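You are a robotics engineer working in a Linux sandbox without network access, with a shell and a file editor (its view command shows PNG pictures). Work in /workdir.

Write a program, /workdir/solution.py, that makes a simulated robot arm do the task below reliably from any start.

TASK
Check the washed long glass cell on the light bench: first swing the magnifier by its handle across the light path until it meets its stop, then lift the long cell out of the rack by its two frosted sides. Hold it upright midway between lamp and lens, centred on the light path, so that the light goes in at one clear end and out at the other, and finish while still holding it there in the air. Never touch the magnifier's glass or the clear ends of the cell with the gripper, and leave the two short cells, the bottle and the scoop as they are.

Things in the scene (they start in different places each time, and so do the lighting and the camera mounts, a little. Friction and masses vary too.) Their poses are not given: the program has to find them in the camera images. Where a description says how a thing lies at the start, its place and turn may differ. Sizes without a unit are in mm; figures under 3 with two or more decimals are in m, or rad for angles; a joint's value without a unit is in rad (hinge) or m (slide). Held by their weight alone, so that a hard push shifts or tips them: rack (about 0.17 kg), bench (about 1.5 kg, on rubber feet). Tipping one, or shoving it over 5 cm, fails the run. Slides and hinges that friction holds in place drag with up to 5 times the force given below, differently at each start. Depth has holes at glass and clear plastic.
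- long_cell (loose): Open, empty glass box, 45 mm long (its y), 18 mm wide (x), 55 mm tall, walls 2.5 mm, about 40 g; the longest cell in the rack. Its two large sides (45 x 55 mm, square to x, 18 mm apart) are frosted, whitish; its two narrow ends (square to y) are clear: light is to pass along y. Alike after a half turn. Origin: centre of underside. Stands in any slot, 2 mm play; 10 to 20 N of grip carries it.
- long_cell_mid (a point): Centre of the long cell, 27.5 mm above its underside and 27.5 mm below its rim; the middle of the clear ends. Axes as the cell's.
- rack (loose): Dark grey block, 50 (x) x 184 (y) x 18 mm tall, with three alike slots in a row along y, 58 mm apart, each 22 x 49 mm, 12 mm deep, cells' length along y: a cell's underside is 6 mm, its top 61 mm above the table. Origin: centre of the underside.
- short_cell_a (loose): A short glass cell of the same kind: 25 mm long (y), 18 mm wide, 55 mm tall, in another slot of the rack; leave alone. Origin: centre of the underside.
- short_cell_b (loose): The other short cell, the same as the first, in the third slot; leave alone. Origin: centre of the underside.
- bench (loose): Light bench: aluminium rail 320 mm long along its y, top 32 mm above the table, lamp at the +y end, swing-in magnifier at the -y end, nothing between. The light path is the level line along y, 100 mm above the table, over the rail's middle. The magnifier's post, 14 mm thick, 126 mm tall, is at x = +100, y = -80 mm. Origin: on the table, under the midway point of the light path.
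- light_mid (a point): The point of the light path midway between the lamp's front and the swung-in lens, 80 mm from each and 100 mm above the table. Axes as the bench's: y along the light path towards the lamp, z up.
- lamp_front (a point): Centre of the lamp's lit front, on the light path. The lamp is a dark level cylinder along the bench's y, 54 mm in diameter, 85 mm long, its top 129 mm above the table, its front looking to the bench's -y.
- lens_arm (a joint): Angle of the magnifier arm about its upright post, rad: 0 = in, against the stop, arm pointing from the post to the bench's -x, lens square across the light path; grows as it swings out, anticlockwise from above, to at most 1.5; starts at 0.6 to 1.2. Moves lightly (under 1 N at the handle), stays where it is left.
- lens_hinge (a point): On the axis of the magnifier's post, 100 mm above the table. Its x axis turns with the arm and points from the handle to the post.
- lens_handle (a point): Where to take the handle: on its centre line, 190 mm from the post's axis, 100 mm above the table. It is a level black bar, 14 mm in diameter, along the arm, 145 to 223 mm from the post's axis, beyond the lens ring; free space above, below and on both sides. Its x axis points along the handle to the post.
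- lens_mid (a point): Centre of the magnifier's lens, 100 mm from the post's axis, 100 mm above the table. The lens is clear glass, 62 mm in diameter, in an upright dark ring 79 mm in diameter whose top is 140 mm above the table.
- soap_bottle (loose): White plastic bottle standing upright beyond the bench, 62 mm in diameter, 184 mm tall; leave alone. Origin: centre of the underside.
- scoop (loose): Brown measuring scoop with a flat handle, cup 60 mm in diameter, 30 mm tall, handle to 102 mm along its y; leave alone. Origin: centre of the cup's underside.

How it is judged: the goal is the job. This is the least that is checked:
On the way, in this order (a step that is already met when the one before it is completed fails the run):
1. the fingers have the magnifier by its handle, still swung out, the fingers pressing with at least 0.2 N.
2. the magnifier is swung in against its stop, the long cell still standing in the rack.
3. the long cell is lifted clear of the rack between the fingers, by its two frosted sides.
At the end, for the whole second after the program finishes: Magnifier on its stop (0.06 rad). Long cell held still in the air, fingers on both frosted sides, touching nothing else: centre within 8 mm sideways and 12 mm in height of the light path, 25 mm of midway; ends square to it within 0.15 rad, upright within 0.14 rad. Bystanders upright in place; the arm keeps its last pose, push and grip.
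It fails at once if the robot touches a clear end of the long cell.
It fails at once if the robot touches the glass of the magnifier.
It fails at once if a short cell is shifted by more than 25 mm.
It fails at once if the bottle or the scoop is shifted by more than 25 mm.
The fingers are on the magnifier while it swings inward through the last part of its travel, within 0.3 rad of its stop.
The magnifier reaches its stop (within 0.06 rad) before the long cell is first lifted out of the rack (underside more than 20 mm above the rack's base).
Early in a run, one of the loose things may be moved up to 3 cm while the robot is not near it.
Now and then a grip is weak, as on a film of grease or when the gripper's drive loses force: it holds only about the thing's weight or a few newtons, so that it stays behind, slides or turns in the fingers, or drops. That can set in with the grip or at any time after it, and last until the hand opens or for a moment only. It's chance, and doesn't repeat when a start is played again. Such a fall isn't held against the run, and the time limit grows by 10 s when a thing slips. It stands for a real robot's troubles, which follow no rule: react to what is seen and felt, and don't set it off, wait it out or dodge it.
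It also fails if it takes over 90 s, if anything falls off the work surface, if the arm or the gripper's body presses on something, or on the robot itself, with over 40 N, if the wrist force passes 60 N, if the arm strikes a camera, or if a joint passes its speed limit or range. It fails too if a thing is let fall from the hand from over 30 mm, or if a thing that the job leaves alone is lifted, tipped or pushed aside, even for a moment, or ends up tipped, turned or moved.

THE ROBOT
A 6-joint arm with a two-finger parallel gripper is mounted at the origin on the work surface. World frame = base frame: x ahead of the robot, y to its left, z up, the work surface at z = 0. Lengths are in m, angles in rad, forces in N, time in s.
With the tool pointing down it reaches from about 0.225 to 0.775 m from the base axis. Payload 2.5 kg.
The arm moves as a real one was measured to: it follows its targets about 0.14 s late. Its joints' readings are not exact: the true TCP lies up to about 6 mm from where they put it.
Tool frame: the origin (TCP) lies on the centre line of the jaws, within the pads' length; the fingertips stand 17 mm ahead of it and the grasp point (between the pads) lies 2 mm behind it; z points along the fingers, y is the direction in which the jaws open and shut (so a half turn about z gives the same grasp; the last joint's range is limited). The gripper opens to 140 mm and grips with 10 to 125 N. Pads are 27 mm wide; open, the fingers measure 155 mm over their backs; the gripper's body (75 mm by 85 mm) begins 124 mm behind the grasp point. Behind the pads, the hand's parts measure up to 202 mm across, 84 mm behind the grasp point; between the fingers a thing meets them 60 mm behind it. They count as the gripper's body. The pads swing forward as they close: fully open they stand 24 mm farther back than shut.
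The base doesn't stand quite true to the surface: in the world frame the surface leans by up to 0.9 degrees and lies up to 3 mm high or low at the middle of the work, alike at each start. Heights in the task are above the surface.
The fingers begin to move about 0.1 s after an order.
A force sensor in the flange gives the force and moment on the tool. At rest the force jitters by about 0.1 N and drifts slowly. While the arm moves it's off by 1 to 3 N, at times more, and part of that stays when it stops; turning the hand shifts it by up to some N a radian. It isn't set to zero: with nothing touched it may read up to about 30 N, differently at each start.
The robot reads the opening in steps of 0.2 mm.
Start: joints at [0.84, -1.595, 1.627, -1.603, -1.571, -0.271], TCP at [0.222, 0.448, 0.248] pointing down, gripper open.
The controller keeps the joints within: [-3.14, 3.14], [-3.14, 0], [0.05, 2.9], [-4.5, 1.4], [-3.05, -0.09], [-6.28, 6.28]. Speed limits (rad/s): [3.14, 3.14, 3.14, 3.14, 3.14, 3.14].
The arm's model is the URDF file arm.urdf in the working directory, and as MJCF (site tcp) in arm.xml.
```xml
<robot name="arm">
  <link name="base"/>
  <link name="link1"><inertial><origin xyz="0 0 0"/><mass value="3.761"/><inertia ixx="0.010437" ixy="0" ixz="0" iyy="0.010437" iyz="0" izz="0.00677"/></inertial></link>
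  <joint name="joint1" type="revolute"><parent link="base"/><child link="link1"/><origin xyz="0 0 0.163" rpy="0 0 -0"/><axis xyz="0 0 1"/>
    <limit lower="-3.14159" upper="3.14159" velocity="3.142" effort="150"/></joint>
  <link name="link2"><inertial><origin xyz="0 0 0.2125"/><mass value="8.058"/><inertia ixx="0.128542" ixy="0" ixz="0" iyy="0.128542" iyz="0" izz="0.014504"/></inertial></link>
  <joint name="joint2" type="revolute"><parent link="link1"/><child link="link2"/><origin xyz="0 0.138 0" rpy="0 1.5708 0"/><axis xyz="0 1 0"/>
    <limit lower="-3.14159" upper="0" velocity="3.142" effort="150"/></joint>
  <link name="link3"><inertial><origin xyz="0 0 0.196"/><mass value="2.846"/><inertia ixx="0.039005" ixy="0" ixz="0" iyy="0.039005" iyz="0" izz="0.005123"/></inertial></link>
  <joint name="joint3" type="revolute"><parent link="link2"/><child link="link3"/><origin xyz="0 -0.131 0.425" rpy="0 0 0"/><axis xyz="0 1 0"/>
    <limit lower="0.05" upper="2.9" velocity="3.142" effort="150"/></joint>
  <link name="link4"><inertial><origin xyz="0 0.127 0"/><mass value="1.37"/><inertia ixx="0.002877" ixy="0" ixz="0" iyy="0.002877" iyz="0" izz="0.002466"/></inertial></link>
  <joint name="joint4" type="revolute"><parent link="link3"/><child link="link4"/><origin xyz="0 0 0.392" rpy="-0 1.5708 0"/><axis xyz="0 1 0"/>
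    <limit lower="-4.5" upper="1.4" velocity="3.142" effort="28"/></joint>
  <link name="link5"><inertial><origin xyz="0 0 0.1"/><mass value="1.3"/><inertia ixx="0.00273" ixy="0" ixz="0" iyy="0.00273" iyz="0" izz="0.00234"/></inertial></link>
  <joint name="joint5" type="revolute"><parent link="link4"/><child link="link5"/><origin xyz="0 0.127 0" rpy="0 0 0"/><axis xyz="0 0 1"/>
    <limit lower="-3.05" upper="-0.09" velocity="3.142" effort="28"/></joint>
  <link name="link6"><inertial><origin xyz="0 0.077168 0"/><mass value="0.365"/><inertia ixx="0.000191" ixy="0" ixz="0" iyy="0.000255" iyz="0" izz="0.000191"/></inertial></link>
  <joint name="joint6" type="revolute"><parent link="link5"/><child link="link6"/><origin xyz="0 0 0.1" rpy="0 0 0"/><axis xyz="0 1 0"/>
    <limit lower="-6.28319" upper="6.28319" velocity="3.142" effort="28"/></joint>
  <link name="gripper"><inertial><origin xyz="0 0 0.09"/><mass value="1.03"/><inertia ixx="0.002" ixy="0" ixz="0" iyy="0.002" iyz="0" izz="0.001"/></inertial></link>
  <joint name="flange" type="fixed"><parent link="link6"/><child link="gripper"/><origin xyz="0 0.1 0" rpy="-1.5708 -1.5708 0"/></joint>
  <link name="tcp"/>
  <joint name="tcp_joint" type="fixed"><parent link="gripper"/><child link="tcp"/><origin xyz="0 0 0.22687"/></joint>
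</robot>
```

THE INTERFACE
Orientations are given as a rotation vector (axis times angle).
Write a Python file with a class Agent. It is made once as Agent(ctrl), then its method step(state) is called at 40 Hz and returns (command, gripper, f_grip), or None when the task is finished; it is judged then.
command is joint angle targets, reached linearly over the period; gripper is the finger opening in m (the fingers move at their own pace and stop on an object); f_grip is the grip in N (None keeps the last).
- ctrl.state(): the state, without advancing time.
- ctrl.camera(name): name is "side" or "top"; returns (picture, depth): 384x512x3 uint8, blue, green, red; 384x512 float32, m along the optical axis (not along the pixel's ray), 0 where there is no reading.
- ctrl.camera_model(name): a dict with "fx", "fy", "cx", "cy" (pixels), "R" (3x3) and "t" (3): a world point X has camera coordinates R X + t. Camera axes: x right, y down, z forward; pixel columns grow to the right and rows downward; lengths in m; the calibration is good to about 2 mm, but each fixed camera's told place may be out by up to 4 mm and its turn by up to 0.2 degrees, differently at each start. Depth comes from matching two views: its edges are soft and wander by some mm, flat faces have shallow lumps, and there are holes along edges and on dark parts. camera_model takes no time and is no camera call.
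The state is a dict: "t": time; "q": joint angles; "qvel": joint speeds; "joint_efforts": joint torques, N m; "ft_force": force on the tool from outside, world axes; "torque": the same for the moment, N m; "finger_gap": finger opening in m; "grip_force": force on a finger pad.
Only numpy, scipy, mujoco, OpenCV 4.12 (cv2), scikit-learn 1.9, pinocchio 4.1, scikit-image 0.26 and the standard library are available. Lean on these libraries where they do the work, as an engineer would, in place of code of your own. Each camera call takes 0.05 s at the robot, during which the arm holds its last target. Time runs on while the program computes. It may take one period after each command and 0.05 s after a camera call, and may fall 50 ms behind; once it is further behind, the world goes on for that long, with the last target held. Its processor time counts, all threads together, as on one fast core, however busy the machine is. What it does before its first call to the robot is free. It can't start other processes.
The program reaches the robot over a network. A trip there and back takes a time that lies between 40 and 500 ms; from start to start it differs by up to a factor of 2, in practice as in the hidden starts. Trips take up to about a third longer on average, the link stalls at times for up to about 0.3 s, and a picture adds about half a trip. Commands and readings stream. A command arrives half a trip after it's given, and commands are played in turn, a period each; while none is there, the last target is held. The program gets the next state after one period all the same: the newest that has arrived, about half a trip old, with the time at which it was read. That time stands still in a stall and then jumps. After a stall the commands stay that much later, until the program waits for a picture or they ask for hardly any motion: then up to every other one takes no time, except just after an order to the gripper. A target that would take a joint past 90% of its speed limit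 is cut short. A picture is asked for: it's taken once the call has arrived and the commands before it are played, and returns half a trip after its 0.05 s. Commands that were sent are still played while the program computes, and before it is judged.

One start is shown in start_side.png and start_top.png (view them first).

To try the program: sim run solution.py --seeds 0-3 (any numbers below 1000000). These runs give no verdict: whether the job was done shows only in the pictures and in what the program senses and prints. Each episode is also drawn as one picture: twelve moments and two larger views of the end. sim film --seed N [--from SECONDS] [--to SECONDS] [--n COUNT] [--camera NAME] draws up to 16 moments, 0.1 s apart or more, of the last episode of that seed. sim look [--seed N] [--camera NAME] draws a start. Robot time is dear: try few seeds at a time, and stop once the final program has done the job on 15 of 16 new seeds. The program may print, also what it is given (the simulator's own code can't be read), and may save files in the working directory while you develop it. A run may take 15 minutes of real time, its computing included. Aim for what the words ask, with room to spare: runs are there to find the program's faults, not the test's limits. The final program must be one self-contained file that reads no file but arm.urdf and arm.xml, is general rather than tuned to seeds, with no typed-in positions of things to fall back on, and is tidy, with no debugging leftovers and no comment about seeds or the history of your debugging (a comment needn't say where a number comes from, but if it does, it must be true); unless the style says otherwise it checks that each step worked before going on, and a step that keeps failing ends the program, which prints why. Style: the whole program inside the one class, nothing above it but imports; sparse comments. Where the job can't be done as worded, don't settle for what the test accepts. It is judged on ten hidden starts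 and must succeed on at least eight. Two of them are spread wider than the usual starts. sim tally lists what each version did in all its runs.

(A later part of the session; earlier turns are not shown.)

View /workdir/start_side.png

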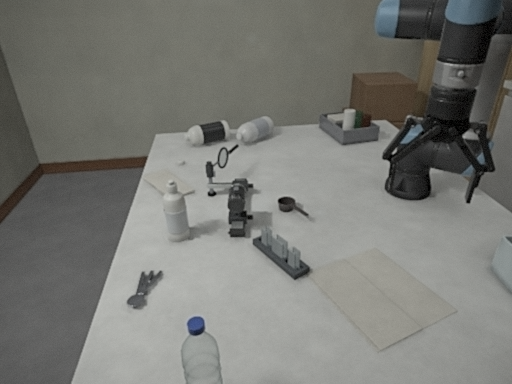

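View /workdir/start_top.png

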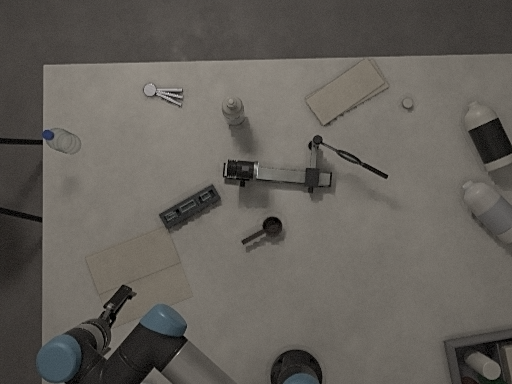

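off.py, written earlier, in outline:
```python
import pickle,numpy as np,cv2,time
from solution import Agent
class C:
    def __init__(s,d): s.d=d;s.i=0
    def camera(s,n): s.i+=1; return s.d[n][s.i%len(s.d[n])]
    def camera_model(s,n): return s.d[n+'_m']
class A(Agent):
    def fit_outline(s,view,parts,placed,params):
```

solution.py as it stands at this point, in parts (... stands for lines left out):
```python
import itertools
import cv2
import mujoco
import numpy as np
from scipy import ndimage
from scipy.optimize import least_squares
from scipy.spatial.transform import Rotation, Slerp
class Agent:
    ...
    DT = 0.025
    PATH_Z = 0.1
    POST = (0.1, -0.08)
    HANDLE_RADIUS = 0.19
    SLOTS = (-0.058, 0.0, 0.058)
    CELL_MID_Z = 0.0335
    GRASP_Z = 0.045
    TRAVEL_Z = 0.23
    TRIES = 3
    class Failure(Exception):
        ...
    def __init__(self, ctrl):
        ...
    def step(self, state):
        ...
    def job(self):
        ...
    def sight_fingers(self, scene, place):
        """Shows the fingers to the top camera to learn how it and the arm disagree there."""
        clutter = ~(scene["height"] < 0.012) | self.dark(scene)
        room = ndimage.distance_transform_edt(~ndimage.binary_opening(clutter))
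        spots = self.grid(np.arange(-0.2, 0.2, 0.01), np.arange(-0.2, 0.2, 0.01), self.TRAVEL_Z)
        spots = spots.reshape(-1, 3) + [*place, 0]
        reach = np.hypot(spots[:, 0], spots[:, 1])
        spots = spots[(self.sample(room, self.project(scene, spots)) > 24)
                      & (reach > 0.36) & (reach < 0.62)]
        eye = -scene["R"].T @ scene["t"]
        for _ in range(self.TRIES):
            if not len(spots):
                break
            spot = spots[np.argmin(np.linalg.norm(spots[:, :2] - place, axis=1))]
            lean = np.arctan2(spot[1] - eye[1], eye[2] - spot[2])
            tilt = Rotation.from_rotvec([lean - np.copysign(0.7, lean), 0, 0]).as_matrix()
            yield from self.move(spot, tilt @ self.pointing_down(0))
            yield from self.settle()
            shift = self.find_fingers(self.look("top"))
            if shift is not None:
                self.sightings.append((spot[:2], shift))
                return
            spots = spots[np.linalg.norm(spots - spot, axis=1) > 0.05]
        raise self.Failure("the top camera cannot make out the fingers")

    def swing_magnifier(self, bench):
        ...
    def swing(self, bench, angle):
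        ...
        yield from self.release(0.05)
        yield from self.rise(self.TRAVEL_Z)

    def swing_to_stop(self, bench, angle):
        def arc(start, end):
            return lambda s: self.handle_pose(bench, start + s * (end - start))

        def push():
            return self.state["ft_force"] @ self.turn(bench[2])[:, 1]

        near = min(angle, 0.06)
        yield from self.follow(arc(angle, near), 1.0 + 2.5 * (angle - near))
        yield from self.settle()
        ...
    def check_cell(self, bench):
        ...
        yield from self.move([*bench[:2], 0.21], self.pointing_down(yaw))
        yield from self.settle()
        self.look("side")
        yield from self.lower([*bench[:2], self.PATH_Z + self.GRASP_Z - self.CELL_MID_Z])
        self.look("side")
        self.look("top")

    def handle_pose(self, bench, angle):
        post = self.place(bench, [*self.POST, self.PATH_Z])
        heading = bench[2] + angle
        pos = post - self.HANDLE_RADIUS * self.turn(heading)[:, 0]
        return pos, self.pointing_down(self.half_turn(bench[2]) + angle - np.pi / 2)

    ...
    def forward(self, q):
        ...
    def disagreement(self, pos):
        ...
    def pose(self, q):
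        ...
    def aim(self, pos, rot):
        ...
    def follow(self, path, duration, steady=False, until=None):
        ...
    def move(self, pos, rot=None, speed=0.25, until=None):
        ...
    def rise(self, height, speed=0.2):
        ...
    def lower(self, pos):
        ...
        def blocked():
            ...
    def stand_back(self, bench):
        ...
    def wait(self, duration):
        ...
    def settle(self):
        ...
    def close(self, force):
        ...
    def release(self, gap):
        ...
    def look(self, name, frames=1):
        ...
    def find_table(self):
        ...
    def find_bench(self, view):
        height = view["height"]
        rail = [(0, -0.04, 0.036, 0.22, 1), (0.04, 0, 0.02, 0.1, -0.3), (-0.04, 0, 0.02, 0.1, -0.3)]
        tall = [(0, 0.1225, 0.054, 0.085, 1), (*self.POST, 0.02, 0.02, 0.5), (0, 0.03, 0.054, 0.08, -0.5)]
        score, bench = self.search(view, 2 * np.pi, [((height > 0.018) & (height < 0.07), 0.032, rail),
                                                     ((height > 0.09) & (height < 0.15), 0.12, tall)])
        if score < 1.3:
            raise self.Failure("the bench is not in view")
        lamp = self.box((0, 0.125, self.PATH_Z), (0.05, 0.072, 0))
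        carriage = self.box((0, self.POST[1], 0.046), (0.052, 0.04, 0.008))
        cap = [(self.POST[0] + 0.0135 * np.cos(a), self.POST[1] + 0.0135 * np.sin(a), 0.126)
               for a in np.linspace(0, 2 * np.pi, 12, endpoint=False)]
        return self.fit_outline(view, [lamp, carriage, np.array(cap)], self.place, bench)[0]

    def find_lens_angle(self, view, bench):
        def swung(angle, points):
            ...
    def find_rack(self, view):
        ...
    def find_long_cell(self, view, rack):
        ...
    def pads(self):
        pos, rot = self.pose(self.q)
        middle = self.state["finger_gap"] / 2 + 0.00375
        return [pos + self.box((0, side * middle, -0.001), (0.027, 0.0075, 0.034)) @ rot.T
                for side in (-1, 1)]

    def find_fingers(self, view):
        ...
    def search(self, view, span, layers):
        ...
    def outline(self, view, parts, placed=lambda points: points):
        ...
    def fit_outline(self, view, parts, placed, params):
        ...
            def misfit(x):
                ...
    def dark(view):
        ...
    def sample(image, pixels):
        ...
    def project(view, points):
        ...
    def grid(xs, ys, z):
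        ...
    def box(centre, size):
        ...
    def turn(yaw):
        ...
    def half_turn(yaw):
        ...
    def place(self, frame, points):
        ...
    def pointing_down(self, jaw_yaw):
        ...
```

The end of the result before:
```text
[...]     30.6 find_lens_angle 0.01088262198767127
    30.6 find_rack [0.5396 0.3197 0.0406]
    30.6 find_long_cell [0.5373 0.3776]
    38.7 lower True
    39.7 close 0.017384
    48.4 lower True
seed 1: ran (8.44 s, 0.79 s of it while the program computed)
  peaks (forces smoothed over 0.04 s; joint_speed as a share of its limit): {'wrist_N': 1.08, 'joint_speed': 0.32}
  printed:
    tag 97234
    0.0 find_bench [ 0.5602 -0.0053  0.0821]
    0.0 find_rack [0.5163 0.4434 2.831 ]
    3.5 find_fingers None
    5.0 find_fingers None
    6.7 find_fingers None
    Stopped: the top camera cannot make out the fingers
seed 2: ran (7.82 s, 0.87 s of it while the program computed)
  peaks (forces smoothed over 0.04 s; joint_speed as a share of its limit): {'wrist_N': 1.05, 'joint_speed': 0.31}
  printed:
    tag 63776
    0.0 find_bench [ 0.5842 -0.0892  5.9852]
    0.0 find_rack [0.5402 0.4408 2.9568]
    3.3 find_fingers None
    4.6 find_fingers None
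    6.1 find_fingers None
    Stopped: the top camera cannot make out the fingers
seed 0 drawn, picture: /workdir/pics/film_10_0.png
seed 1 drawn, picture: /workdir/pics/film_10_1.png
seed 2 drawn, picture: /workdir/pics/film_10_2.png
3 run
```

```bash
cd /workdir; cat > v3.py <<'E'
from off import *
import sys
def load(tag):
    d=pickle.load(open(f'data/r{tag}.pkl','rb'));a=A(None);a.sh=[];a.table_rot,a.table_pos=d['T'];return d,a
if __name__=='__main__':
  rows=[]
  for tag in sys.argv[1:]:
    d,a=load(tag);r=[]
    for v in d['views'][3:6]:
        a.q=v['q'];a.state=v['state'];a.draws=[];a.find_fingers(v);r.append(draw(v['grey'],a.draws,8,(30,30)))
    print(a.sh);rows.append(np.hstack(r))
  cv2.imwrite('pics/a.png',np.vstack(rows))
E
python v3.py 75995 97234 63776
```

View /workdir/pics/a.png

View /workdir/pics/film_10_0.png

```text
[0.66, 0.79, 0.78]
[0.49, 0.56, 0.47]
[0.46, 0.59, 0.47]
```

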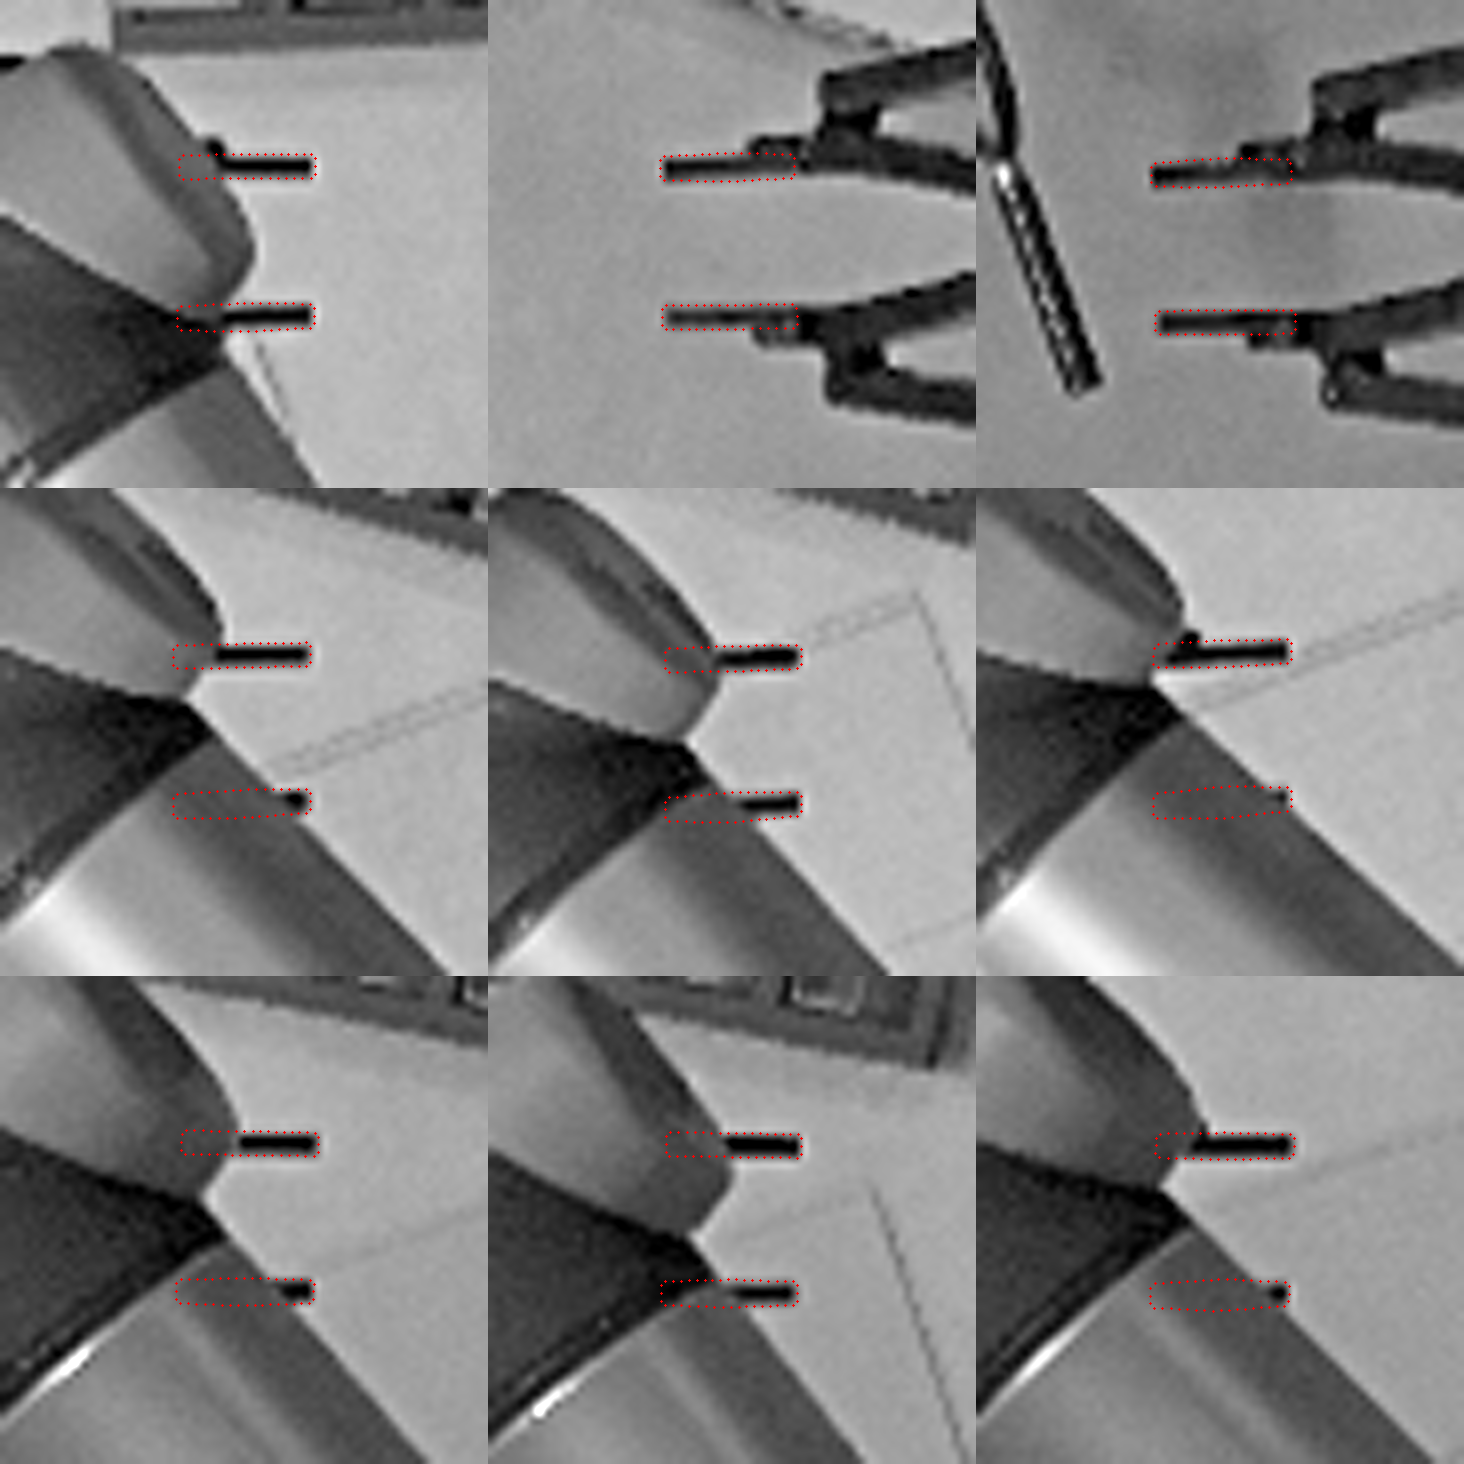

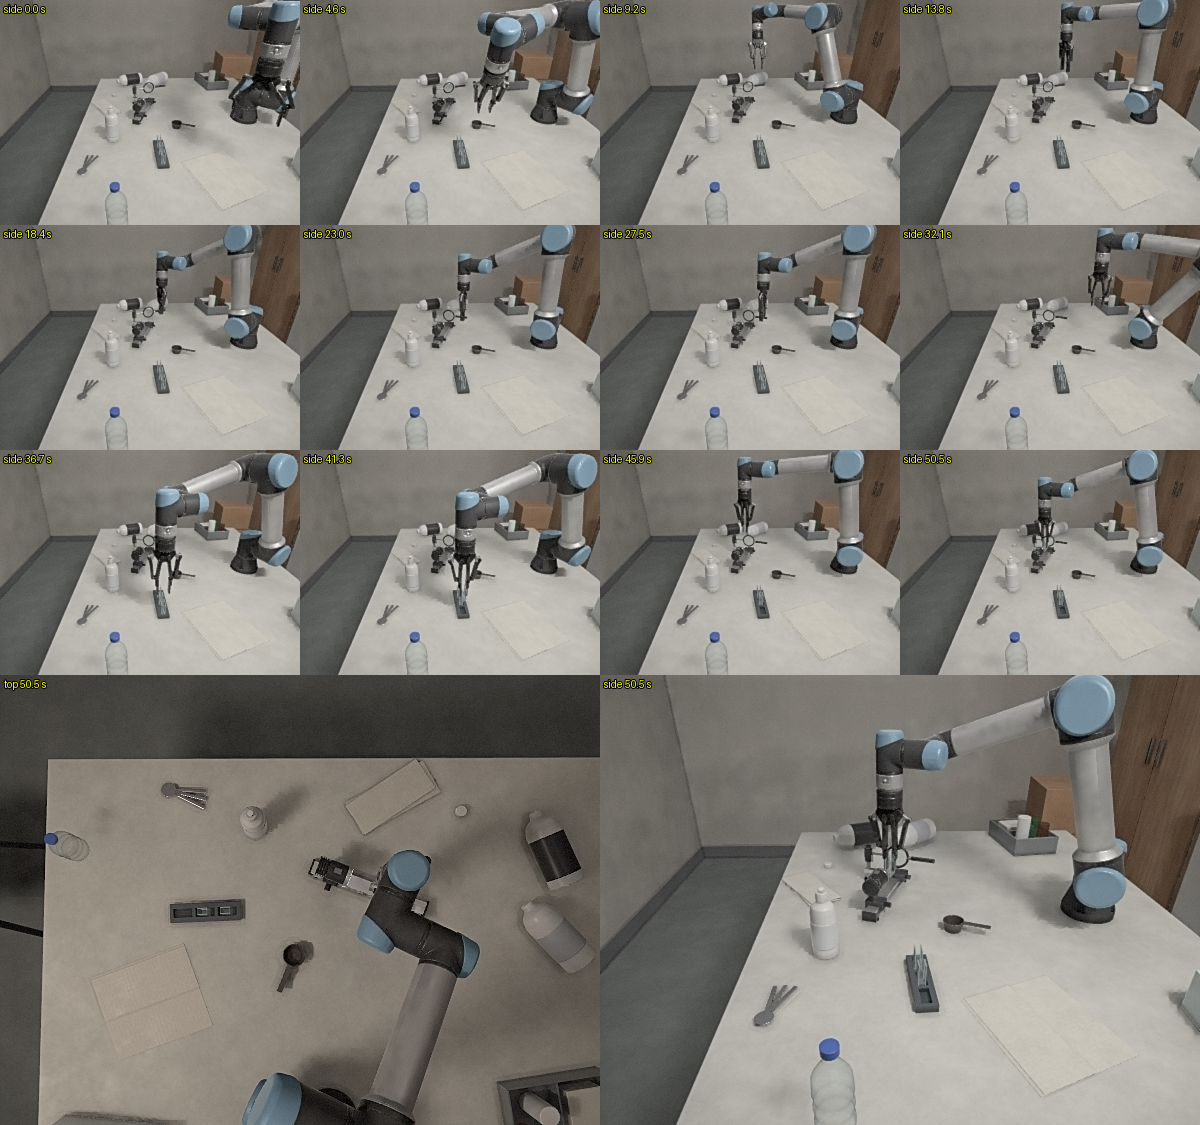

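```bash
cd /workdir; cat > v4.py <<'E'
from v3 import *
import matplotlib
E
python -c "import matplotlib" ; cat > v4.py <<'E'
from v3 import *
np.set_printoptions(precision=2,suppress=True,linewidth=150)
def trace(d,a,t0,t1,k=8):
    a.sightings=d['sight'];b=[e[2] for e in d['ev'] if e[0]=='find_bench'][1];post=a.place(b,[.1,-.08,.1]);F0=None
    for st,q,g in d['log'][::k]:
        if t0<st['t']<t1:
            p=a.pose(st['q'])[0];w=post-p;an=(np.arctan2(w[1],w[0])-b[2]+3)%(2*np.pi)-3
            if F0 is None:F0=st['ft_force']
            print('%.2f ang %.3f z %.4f'%(st['t'],an,p[2]),(st['ft_force']-F0)@a.turn(b[2]+an),'%.4f %.1f'%(st['finger_gap'],st['grip_force']))
def sides(d,a,out):
    T=[]
    for v in d['views'][3:]:
        if v['name']!='side':continue
        c=a.project(v,v['pose'][0]).round().astype(int);h=30
        g=cv2.cvtColor(v['grey'].astype('u1'),cv2.COLOR_GRAY2BGR)
        z=cv2.applyColorMap(np.clip(np.nan_to_num(v['height']+.01)/.25*255,0,255).astype('u1'),cv2.COLORMAP_TURBO);z[v['hole']]=0
        T.append(np.vstack([cv2.resize(x[c[1]-h:c[1]+h,c[0]-20:c[0]+20],None,fx=7,fy=7,interpolation=i) for x,i in((g,2),(z,0))]))
    cv2.imwrite(out,np.hstack(T))
if __name__=='__main__':
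    d,a=load(sys.argv[1]);trace(d,a,16,28);trace(d,a,38,50);sides(d,a,'pics/a.png')
E
python v4.py 75995
```

View /workdir/pics/a.png

```text
16.03 ang 0.689 z 0.1248 [0. 0. 0.] 0.0600 0.0
16.23 ang 0.689 z 0.1101 [-0.73  0.63 -0.22] 0.0600 0.0
16.43 ang 0.689 z 0.1023 [-1.26 -0.08 -0.24] 0.0600 0.0
16.63 ang 0.689 z 0.1002 [-0.62  0.57 -0.28] 0.0600 0.0
16.83 ang 0.689 z 0.1000 [-0.65  0.93 -0.49] 0.0600 0.0
17.03 ang 0.689 z 0.1000 [-0.51  0.65 -0.36] 0.0481 0.0
17.23 ang 0.689 z 0.1000 [-0.74  0.38  0.33] 0.0134 12.8
17.43 ang 0.689 z 0.1000 [-0.46  0.5  -0.12] 0.0134 12.8
17.63 ang 0.689 z 0.1000 [-0.39  0.67 -0.16] 0.0134 12.8
17.83 ang 0.689 z 0.1000 [-0.64  0.6  -0.33] 0.0134 12.8
18.03 ang 0.685 z 0.1001 [ 0.04 -1.59 -0.29] 0.0134 12.6
18.23 ang 0.666 z 0.1001 [-0.83 -2.79 -1.43] 0.0134 12.5
18.43 ang 0.627 z 0.1000 [ 0.16 -2.37 -1.57] 0.0134 12.4
18.63 ang 0.566 z 0.1000 [ 1.11 -2.46 -3.69] 0.0134 12.3
18.83 ang 0.489 z 0.0999 [ 1.16 -2.38 -3.41] 0.0134 12.1
19.03 ang 0.401 z 0.0999 [ 1.1  -4.32 -4.05] 0.0134 12.0
19.23 ang 0.310 z 0.0998 [ 0.5  -4.58 -4.04] 0.0134 11.8
19.43 ang 0.226 z 0.0998 [ 2.08 -5.17 -4.57] 0.0134 11.7
19.63 ang 0.156 z 0.0998 [ 2.56 -5.23 -4.47] 0.0134 11.6
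19.83 ang 0.104 z 0.0998 [ 3.21 -6.42 -5.35] 0.0134 11.6
20.03 ang 0.074 z 0.0998 [ 3.81 -6.44 -4.87] 0.0134 11.6
20.23 ang 0.062 z 0.0998 [ 4.   -6.85 -5.16] 0.0134 11.5
20.43 ang 0.060 z 0.0998 [ 4.47 -6.99 -4.98] 0.0134 11.5
20.63 ang 0.060 z 0.0998 [ 4.44 -7.06 -5.17] 0.0134 11.5
20.82 ang 0.058 z 0.0998 [ 4.03 -7.15 -4.55] 0.0134 11.5
21.03 ang 0.053 z 0.0998 [ 4.08 -6.55 -4.94] 0.0134 11.5
21.23 ang 0.049 z 0.0998 [ 4.56 -6.58 -4.52] 0.0134 11.5
21.43 ang 0.044 z 0.0998 [ 4.2  -6.4  -4.96] 0.0134 11.5
21.63 ang 0.039 z 0.0998 [ 4.54 -6.69 -5.64] 0.0134 11.5
21.83 ang 0.035 z 0.0998 [ 4.59 -6.1  -4.82] 0.0134 11.5
22.03 ang 0.031 z 0.0998 [ 4.12 -6.48 -4.43] 0.0134 11.5
22.23 ang 0.026 z 0.0998 [ 3.78 -6.75 -4.7 ] 0.0134 11.5
22.43 ang 0.022 z 0.0998 [ 4.55 -6.1  -4.66] 0.0134 11.5
22.63 ang 0.017 z 0.0998 [ 4.48 -7.06 -5.28] 0.0134 11.5
22.83 ang 0.013 z 0.0998 [ 4.76 -6.17 -4.76] 0.0134 11.5
23.03 ang 0.008 z 0.0998 [ 4.51 -7.28 -4.71] 0.0134 11.5
23.23 ang 0.004 z 0.0998 [ 4.38 -6.96 -4.66] 0.0134 11.5
23.43 ang -0.001 z 0.0998 [ 3.89 -7.54 -4.29] 0.0134 11.5
23.63 ang -0.004 z 0.0998 [ 2.15 -9.83 -3.23] 0.0134 11.5
23.83 ang -0.008 z 0.0998 [ 1.5  -9.86 -2.73] 0.0134 11.5
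24.03 ang -0.013 z 0.0998 [ 1.11 -9.93 -3.1 ] 0.0134 11.4
24.23 ang -0.017 z 0.0998 [ 1.4  -9.59 -2.48] 0.0134 11.4
24.43 ang -0.022 z 0.0998 [ 1.38 -9.98 -2.02] 0.0134 11.5
24.63 ang -0.026 z 0.0998 [ 0.45 -9.08 -2.46] 0.0134 11.5
24.83 ang -0.028 z 0.0998 [ 0.   -9.17 -2.04] 0.0134 11.6
25.03 ang -0.028 z 0.0998 [ 0.18 -9.05 -2.03] 0.0134 11.6
25.23 ang -0.028 z 0.0998 [ 0.46 -9.51 -2.21] 0.0134 11.6
25.43 ang -0.028 z 0.0998 [ 0.28 -9.29 -1.96] 0.0134 11.6
25.63 ang -0.028 z 0.0998 [ 0.27 -9.5  -2.07] 0.0134 11.6
25.83 ang -0.028 z 0.0998 [ 0.46 -9.5  -2.06] 0.0134 11.6
26.03 ang -0.028 z 0.0998 [ 0.35 -9.37 -1.98] 0.0134 11.6
26.23 ang -0.028 z 0.0998 [ 0.39 -9.57 -2.12] 0.0134 11.6
26.43 ang -0.028 z 0.0998 [ 0.22 -9.25 -2.26] 0.0134 11.6
26.62 ang -0.028 z 0.0998 [ 0.73 -9.68 -2.04] 0.0134 11.6
26.83 ang -0.030 z 0.1000 [ 3.16 -6.05 -0.24] 0.0488 0.0
26.92 ang -0.030 z 0.1000 [ 3.21 -6.2  -0.65] 0.0500 0.0
27.23 ang -0.030 z 0.1000 [ 2.94 -6.13 -0.81] 0.0500 0.0
27.43 ang -0.030 z 0.1020 [ 3.37 -5.83 -0.89] 0.0500 0.0
27.63 ang -0.030 z 0.1211 [ 2.63 -5.36 -1.07] 0.0500 0.0
27.83 ang -0.030 z 0.1608 [ 2.28 -4.73 -0.97] 0.0500 0.0
38.08 ang -1.036 z 0.0727 [0. 0. 0.] 0.0401 0.0
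38.27 ang -1.036 z 0.0559 [-0.52  0.51 -1.45] 0.0401 0.0
38.48 ang -1.036 z 0.0471 [ 0.26  0.23 -0.68] 0.0401 0.0
38.67 ang -1.036 z 0.0451 [-0.22 -0.01 -0.73] 0.0401 0.0
39.21 ang -1.036 z 0.0450 [ 0.04  0.09 -0.48] 0.0401 0.0
39.41 ang -1.036 z 0.0450 [ 0.12  0.06 -0.26] 0.0197 0.3
39.61 ang -1.036 z 0.0451 [0.   0.26 0.02] 0.0174 22.3
40.15 ang -1.036 z 0.0451 [-0.13 -0.08 -0.25] 0.0174 22.3
40.35 ang -1.036 z 0.0451 [ 0.35  0.28 -0.69] 0.0174 22.3
40.55 ang -1.036 z 0.0503 [ 0.13  0.92 -2.28] 0.0174 22.2
40.75 ang -1.036 z 0.0753 [ 0.65 -0.   -1.92] 0.0174 22.2
40.95 ang -1.037 z 0.1060 [ 0.9  -0.07 -1.34] 0.0174 22.2
41.15 ang -1.036 z 0.1189 [ 0.2   0.05 -1.07] 0.0174 22.2
41.68 ang -1.036 z 0.1199 [-0.17  0.25 -1.84] 0.0174 22.2
41.88 ang -1.036 z 0.1199 [ 0.06  0.21 -2.07] 0.0174 22.2
42.08 ang -1.036 z 0.1224 [ 0.44  0.85 -2.7 ] 0.0174 22.2
42.28 ang -1.036 z 0.1436 [ 1.16  0.57 -2.37] 0.0174 22.2
42.48 ang -1.037 z 0.1800 [ 1.36 -0.16 -1.65] 0.0174 22.2
42.68 ang -1.037 z 0.2050 [ 0.43  1.06 -0.92] 0.0174 22.2
42.88 ang -1.036 z 0.2097 [ 0.18  0.4  -0.98] 0.0174 22.2
43.42 ang -1.036 z 0.2099 [ 0.12  0.15 -1.71] 0.0174 22.2
43.62 ang -1.036 z 0.2099 [-0.16 -0.07 -1.42] 0.0174 22.2
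43.83 ang -1.036 z 0.2099 [-0.41  0.56 -1.41] 0.0174 22.2
44.02 ang -1.033 z 0.2099 [-0.48  0.65 -0.9 ] 0.0174 22.2
44.22 ang -1.029 z 0.2099 [-0.56  1.5  -1.55] 0.0174 22.2
44.42 ang -1.020 z 0.2100 [-2.37  0.51 -1.72] 0.0174 22.2
44.62 ang -1.005 z 0.2100 [ 1.85  2.5  -0.63] 0.0174 22.2
44.83 ang -0.982 z 0.2100 [-1.91  1.39 -3.06] 0.0174 22.2
45.02 ang -0.947 z 0.2100 [ 0.36  3.57 -0.84] 0.0174 22.2
45.23 ang -0.896 z 0.2099 [ 2.24  2.34 -0.68] 0.0174 22.2
45.42 ang -0.828 z 0.2099 [ 1.76  3.29 -1.69] 0.0174 22.2
45.62 ang -0.759 z 0.2100 [ 2.43  3.52 -1.42] 0.0174 22.2
45.83 ang -0.714 z 0.2099 [ 1.91  3.7  -1.08] 0.0174 22.2
46.02 ang -0.702 z 0.2099 [ 1.36  3.59 -1.7 ] 0.0174 22.2
46.56 ang -0.701 z 0.2100 [ 1.87  3.93 -1.29] 0.0174 22.2
46.76 ang -0.701 z 0.2097 [ 1.28  3.6  -0.99] 0.0174 22.2
46.96 ang -0.701 z 0.2058 [ 1.26  3.64 -0.92] 0.0174 22.2
47.16 ang -0.701 z 0.1946 [ 2.36  3.69 -0.07] 0.0174 22.2
47.36 ang -0.701 z 0.1763 [ 2.11  4.2  -0.94] 0.0174 22.2
47.56 ang -0.701 z 0.1546 [ 1.84  3.81 -1.39] 0.0174 22.2
47.76 ang -0.701 z 0.1342 [ 1.49  3.86 -1.41] 0.0174 22.2
47.96 ang -0.701 z 0.1196 [ 1.46  4.43 -1.01] 0.0174 22.2
48.16 ang -0.701 z 0.1128 [ 2.05  2.99 -1.08] 0.0174 22.2
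48.36 ang -0.701 z 0.1115 [ 1.99  3.31 -0.43] 0.0174 22.2
Traceback (most recent call last):
  File "<string>", line 1, in <module>
    import matplotlib
ModuleNotFoundError: No module named 'matplotlib'
```

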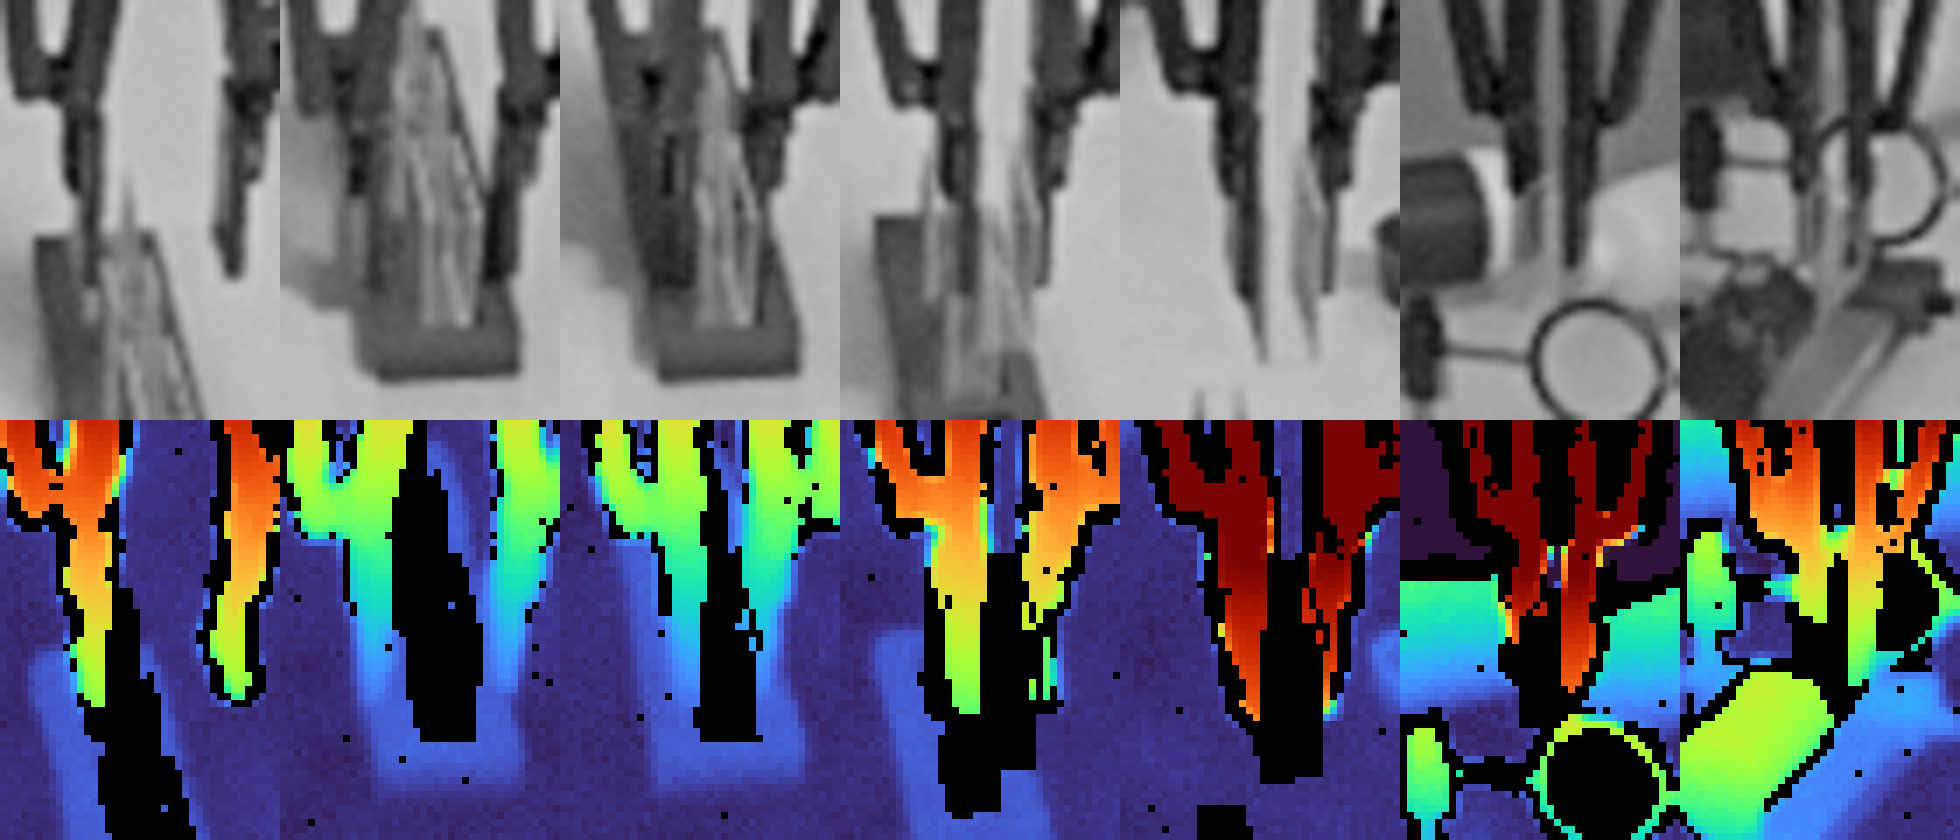

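```bash
cd /workdir; python - <<'E'
s=open('solution.py').read()
s=s.replace("lean - np.copysign(0.7, lean)","lean + 0.6")
s=s.replace("(0.052, 0.04, 0.008)","(0.054, 0.04, 0.008)")
s=s.replace("(0, side * middle, -0.001), (0.027, 0.0075, 0.034)","(0, side * middle, 0.002), (0.027, 0.0075, 0.028)")
a=s.index("        def push():");b=s.index("    def handle_pose")
s=s[:a]+'''        pushes = []

        def seated():
            pushes.append(-self.state["ft_force"] @ self.turn(bench[2])[:, 1])
            return len(pushes) > 20 and np.mean(pushes[-4:]) - np.median(pushes[:-4]) > 1.5

        near = min(angle, 0.035)
        yield from self.follow(arc(angle, near), 0.8 + 2.2 * (angle - near))
        yield from self.settle()
        yield from self.follow(arc(near, near - 0.06), 3.0, steady=True, until=seated)
        yield from self.settle()

    def check_cell(self, bench):
        view = self.look("top", 2)
        rack = self.find_rack(view)
        cell = self.find_long_cell(view, rack)
        side = self.look("side")
        yaw = self.half_turn(rack[2])
        self.gap = 0.04
        yield from self.move([*cell, self.TRAVEL_Z], self.pointing_down(yaw))
        yield from self.rise(0.16)
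        yield from self.settle()
        self.look("side")
        yield from self.lower([*cell, self.GRASP_Z])
        width = yield from self.close(20.0)
        yield from self.rise(0.13, 0.1)
        eye = -side["R"].T @ side["t"]
        spots = self.grid(np.arange(-0.15, 0.05, 0.01), np.arange(-0.15, 0.15, 0.01), 0.14).reshape(-1, 3) + [*cell, 0]
        room = ndimage.distance_transform_edt(~ndimage.binary_opening(~(np.abs(side["height"]) < 0.012)))
        spots = spots[self.sample(room, self.project(side, spots)) > 22]
        spot = spots[np.argmin(np.linalg.norm(spots[:, :2] - cell, axis=1))] + [0, 0, 0.01]
        yield from self.move(spot, self.pointing_down(np.arctan2(*(spot - eye)[1::-1])))
        yield from self.settle()
        self.look("side")
        yield from self.rise(0.21)
        yield from self.move([*bench[:2], 0.21], self.pointing_down(self.half_turn(bench[2])))
        yield from self.lower([*bench[:2], self.PATH_Z + self.GRASP_Z - self.CELL_MID_Z])
        self.look("side")
        self.look("side")
        print(self.state["finger_gap"], self.state["grip_force"])

'''+s[b:]
open('solution.py','w').write(s)
E
cat solution.py wrap.py > dev.py; sim run dev.py --seeds 1-8
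```

```text
seed 1: ran (52.33 s, 2.23 s of it while the program computed)
  peaks (forces smoothed over 0.04 s; joint_speed as a share of its limit): {'wrist_N': 5.39, 'joint_speed': 0.55}
  printed:
    tag 97234
    0.0 find_bench [ 0.5604 -0.0055  0.0822]
    0.0 find_rack [0.5163 0.4434 2.831 ]
    3.9 find_fingers [-0.0045  0.0053]
    6.9 find_fingers [-0.0036  0.0079]
    9.5 find_fingers [-0.0029  0.0105]
    12.2 find_bench [ 0.5835 -0.0159  0.0849]
    12.2 find_lens_angle 0.892159483517617
    18.2 lower True
    19.1 close 0.013356
    26.8 swing_to_stop None
    30.5 find_bench [ 0.5825 -0.0134  0.0666]
    30.5 find_lens_angle 0.007759222023699259
    30.5 find_rack [0.5164 0.4436 2.8314]
    30.5 find_long_cell [0.4987 0.3883]
    39.2 lower True
    39.9 close 0.017384
    50.1 lower True
    0.017384 21.580160558223724
seed 2: ran (50.13 s, 2.25 s of it while the program computed)
  peaks (forces smoothed over 0.04 s; joint_speed as a share of its limit): {'wrist_N': 5.56, 'joint_speed': 0.54}
  printed:
    tag 63776
    0.0 find_bench [ 0.5844 -0.0893  5.9783]
    0.0 find_rack [0.5402 0.4408 2.9568]
    3.6 find_fingers [ 0.0038 -0.0002]
    6.6 find_fingers [0.0045 0.0014]
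    8.9 find_fingers [0.0048 0.002 ]
    11.4 find_bench [ 0.5989 -0.0787  5.9778]
    11.4 find_lens_angle 0.9224083611895609
    17.0 lower True
    17.7 close 0.013356
    25.2 swing_to_stop None
    29.2 find_bench [ 0.5967 -0.0758  5.961 ]
    29.2 find_lens_angle 0.012340789361879633
    29.2 find_rack [0.5402 0.441  2.9563]
    29.2 find_long_cell [0.5402 0.441 ]
    37.8 lower True
    38.4 close 0.017384
    48.1 lower True
    0.017384 20.752579271793365
seed 3: ran (53.62 s, 2.25 s of it while the program computed)
  peaks (forces smoothed over 0.04 s; joint_speed as a share of its limit): {'wrist_N': 4.75, 'joint_speed': 0.63}
  printed:
    tag 86706
    0.0 find_bench [ 0.4648 -0.0461  6.1901]
    0.0 find_rack [0.534  0.3852 2.7637]
    4.1 find_fingers [-0.0006 -0.0035]
    7.1 find_fingers [ 0.0001 -0.0016]
    9.6 find_fingers [-0.0006 -0.001 ]
    11.9 find_bench [ 0.485  -0.0544  6.195 ]
    11.9 find_lens_angle 1.19271047128178
    17.9 lower True
    18.8 close 0.013144
    27.4 swing_to_stop None
    31.3 find_bench [ 0.4835 -0.0507  6.1769]
    31.3 find_lens_angle 0.009888157472478684
    31.3 find_rack [0.534  0.3853 2.763 ]
    31.3 find_long_cell [0.5126 0.3314]
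    40.3 lower True
    41.1 close 0.017384
    51.3 lower True
    0.017384 21.754312813282013
seed 4: ran (51.59 s, 2.21 s of it while the program computed)
  peaks (forces smoothed over 0.04 s; joint_speed as a share of its limit): {'wrist_N': 5.36, 'joint_speed': 0.56}
  printed:
    tag 84246
    0.0 find_bench [ 0.5715 -0.1156  5.9672]
    0.0 find_rack [0.5753 0.2573 2.7878]
    3.8 find_fingers [-0.003  -0.0018]
    6.6 find_fingers [-0.004   0.0008]
    9.0 find_fingers [-0.0049  0.0027]
    11.5 find_bench [ 0.589  -0.1242  5.9646]
    11.5 find_lens_angle 1.0124398892644284
    17.4 lower True
    18.3 close 0.013144
    26.0 swing_to_stop None
    30.2 find_bench [ 0.5886 -0.1222  5.9539]
    30.2 find_lens_angle 0.009082425545552443
    30.2 find_rack [0.576  0.2578 2.7887]
    30.2 find_long_cell [0.576  0.2578]
    38.8 lower True
    39.5 close 0.017384
    49.4 lower True
    0.017384 22.002612054347992
seed 5: ran (53.43 s, 2.24 s of it while the program computed)
  peaks (forces smoothed over 0.04 s; joint_speed as a share of its limit): {'wrist_N': 4.63, 'joint_speed': 0.65}
  printed:
    tag 83664
    0.0 find_bench [ 0.5278 -0.1005  6.0655]
    0.0 find_rack [0.4028 0.2919 0.0319]
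    4.1 find_fingers [-0.0014  0.0004]
    7.0 find_fingers [-0.0021  0.0021]
    9.4 find_fingers [-0.0021  0.002 ]
    12.1 find_bench [ 0.502  -0.0888  6.0651]
    12.1 find_lens_angle 0.7659267597616389
    18.0 lower True
    18.8 close 0.013356
    26.7 swing_to_stop None
    30.8 find_bench [ 0.5016 -0.0847  6.0442]
    30.8 find_lens_angle 0.00490191330280492
    30.8 find_rack [0.4027 0.2917 0.0303]
    30.8 find_long_cell [0.4045 0.2338]
    39.5 lower True
    40.3 close 0.017384
    51.0 lower True
    0.017384 22.345799803733826
seed 6: ran (52.77 s, 2.23 s of it while the program computed)
  peaks (forces smoothed over 0.04 s; joint_speed as a share of its limit): {'wrist_N': 5.37, 'joint_speed': 0.57}
  printed:
    tag 62652
    0.0 find_bench [0.5049 0.0279 6.1007]
    0.0 find_rack [0.5277 0.3546 0.3149]
    3.9 find_fingers [-0.0036 -0.003 ]
    6.5 find_fingers [-0.0019 -0.0013]
    8.9 find_fingers [-0.0016 -0.0017]
    11.3 find_bench [0.528  0.0251 6.1045]
    11.3 find_lens_angle 0.6804624498910784
    16.8 lower True
    17.7 close 0.013144
    26.3 swing_to_stop None
    30.3 find_bench [0.5274 0.0264 6.0962]
    30.3 find_lens_angle 0.005486200232956685
    30.3 find_rack [0.5278 0.3546 0.3152]
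    30.3 find_long_cell [0.5278 0.3546]
    38.8 lower True
    39.6 close 0.017384
    50.5 lower True
    0.017384 22.761789858341217
seed 7: stopped at 40.28 s: the program stopped with an error, or used up its computing time (40.28 s, 2.14 s of it while the program computed)
  peaks (forces smoothed over 0.04 s; joint_speed as a share of its limit): {'wrist_N': 4.51, 'joint_speed': 0.61}
  printed:
    Traceback (most recent call last):
      File "/workdir/dev.py", line 487, in step
        try: r=super().step(st)
               ~~~~~~~~~~~~^^^^
      File "/workdir/dev.py", line 45, in step
        next(self.plan)
        ~~~~^^^^^^^^^^^
      File "/workdir/dev.py", line 61, in job
        yield from self.check_cell(bench)
      File "/workdir/dev.py", line 145, in check_cell
        spot = spots[np.argmin(np.linalg.norm(spots[:, :2] - cell, axis=1))] + [0, 0, 0.01]
                     ~~~~~~~~~^^^^^^^^^^^^^^^^^^^^^^^^^^^^^^^^^^^^^^^^^^^^^
    ValueError: attempt to get argmin of an empty sequence
    tag 80570
    0.0 find_bench [ 0.4572 -0.0376  6.0389]
    0.0 find_rack [0.5349 0.2878 3.0595]
    3.6 find_fingers [-0.003  -0.0028]
    6.0 find_fingers [-0.0016 -0.0009]
    8.3 find_fingers None
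    9.7 find_fingers [-0.0017 -0.001 ]
    12.1 find_bench [ 0.4433 -0.0449  6.0381]
    12.1 find_lens_angle 0.703992864219579
    17.2 lower True
    18.1 close 0.013356
    26.5 swing_to_stop None
    30.4 find_bench [ 0.4424 -0.043   6.0262]
    30.4 find_lens_angle 0.009121393211183708
    30.4 find_rack [0.535 0.288 3.058]
    30.4 find_long_cell [0.5302 0.2302]
    38.2 lower True
    38.9 close 0.017384
seed 8: ran (48.52 s, 2.13 s of it while the program computed)
  peaks (forces smoothed over 0.04 s; joint_speed as a share of its limit): {'wrist_N': 4.43, 'joint_speed': 0.62}
  printed:
    tag 52335
    0.0 find_bench [0.5991 0.0882 0.0068]
    0.0 find_rack [0.4353 0.3003 3.0925]
    3.7 find_fingers [-0.0006 -0.0014]
    6.2 find_fingers [-0.0006 -0.0014]
    8.1 find_fingers [-0.0006 -0.0014]
    10.7 find_bench [0.615  0.0901 0.0001]
    10.7 find_lens_angle 0.7024005037908443
    16.3 lower True
    17.1 close 0.013356
    23.9 swing_to_stop None
    27.6 find_bench [ 0.6136  0.0917 -0.0123]
    27.6 find_lens_angle 0.005364309035768775
    27.6 find_rack [0.4352 0.3002 3.0923]
    27.6 find_long_cell [0.4323 0.2423]
    35.1 lower True
    35.8 close 0.017172
    46.4 lower True
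    0.017172 22.286771535873413
seed 1 drawn, picture: /workdir/pics/film_18_1.png
seed 2 drawn, picture: /workdir/pics/film_18_2.png
seed 3 drawn, picture: /workdir/pics/film_18_3.png
seed 4 drawn, picture: /workdir/pics/film_18_4.png
seed 5 drawn, picture: /workdir/pics/film_18_5.png
seed 6 drawn, picture: /workdir/pics/film_18_6.png
seed 7 drawn, picture: /workdir/pics/film_18_7.png
seed 8 drawn, picture: /workdir/pics/film_18_8.png
8 run
```

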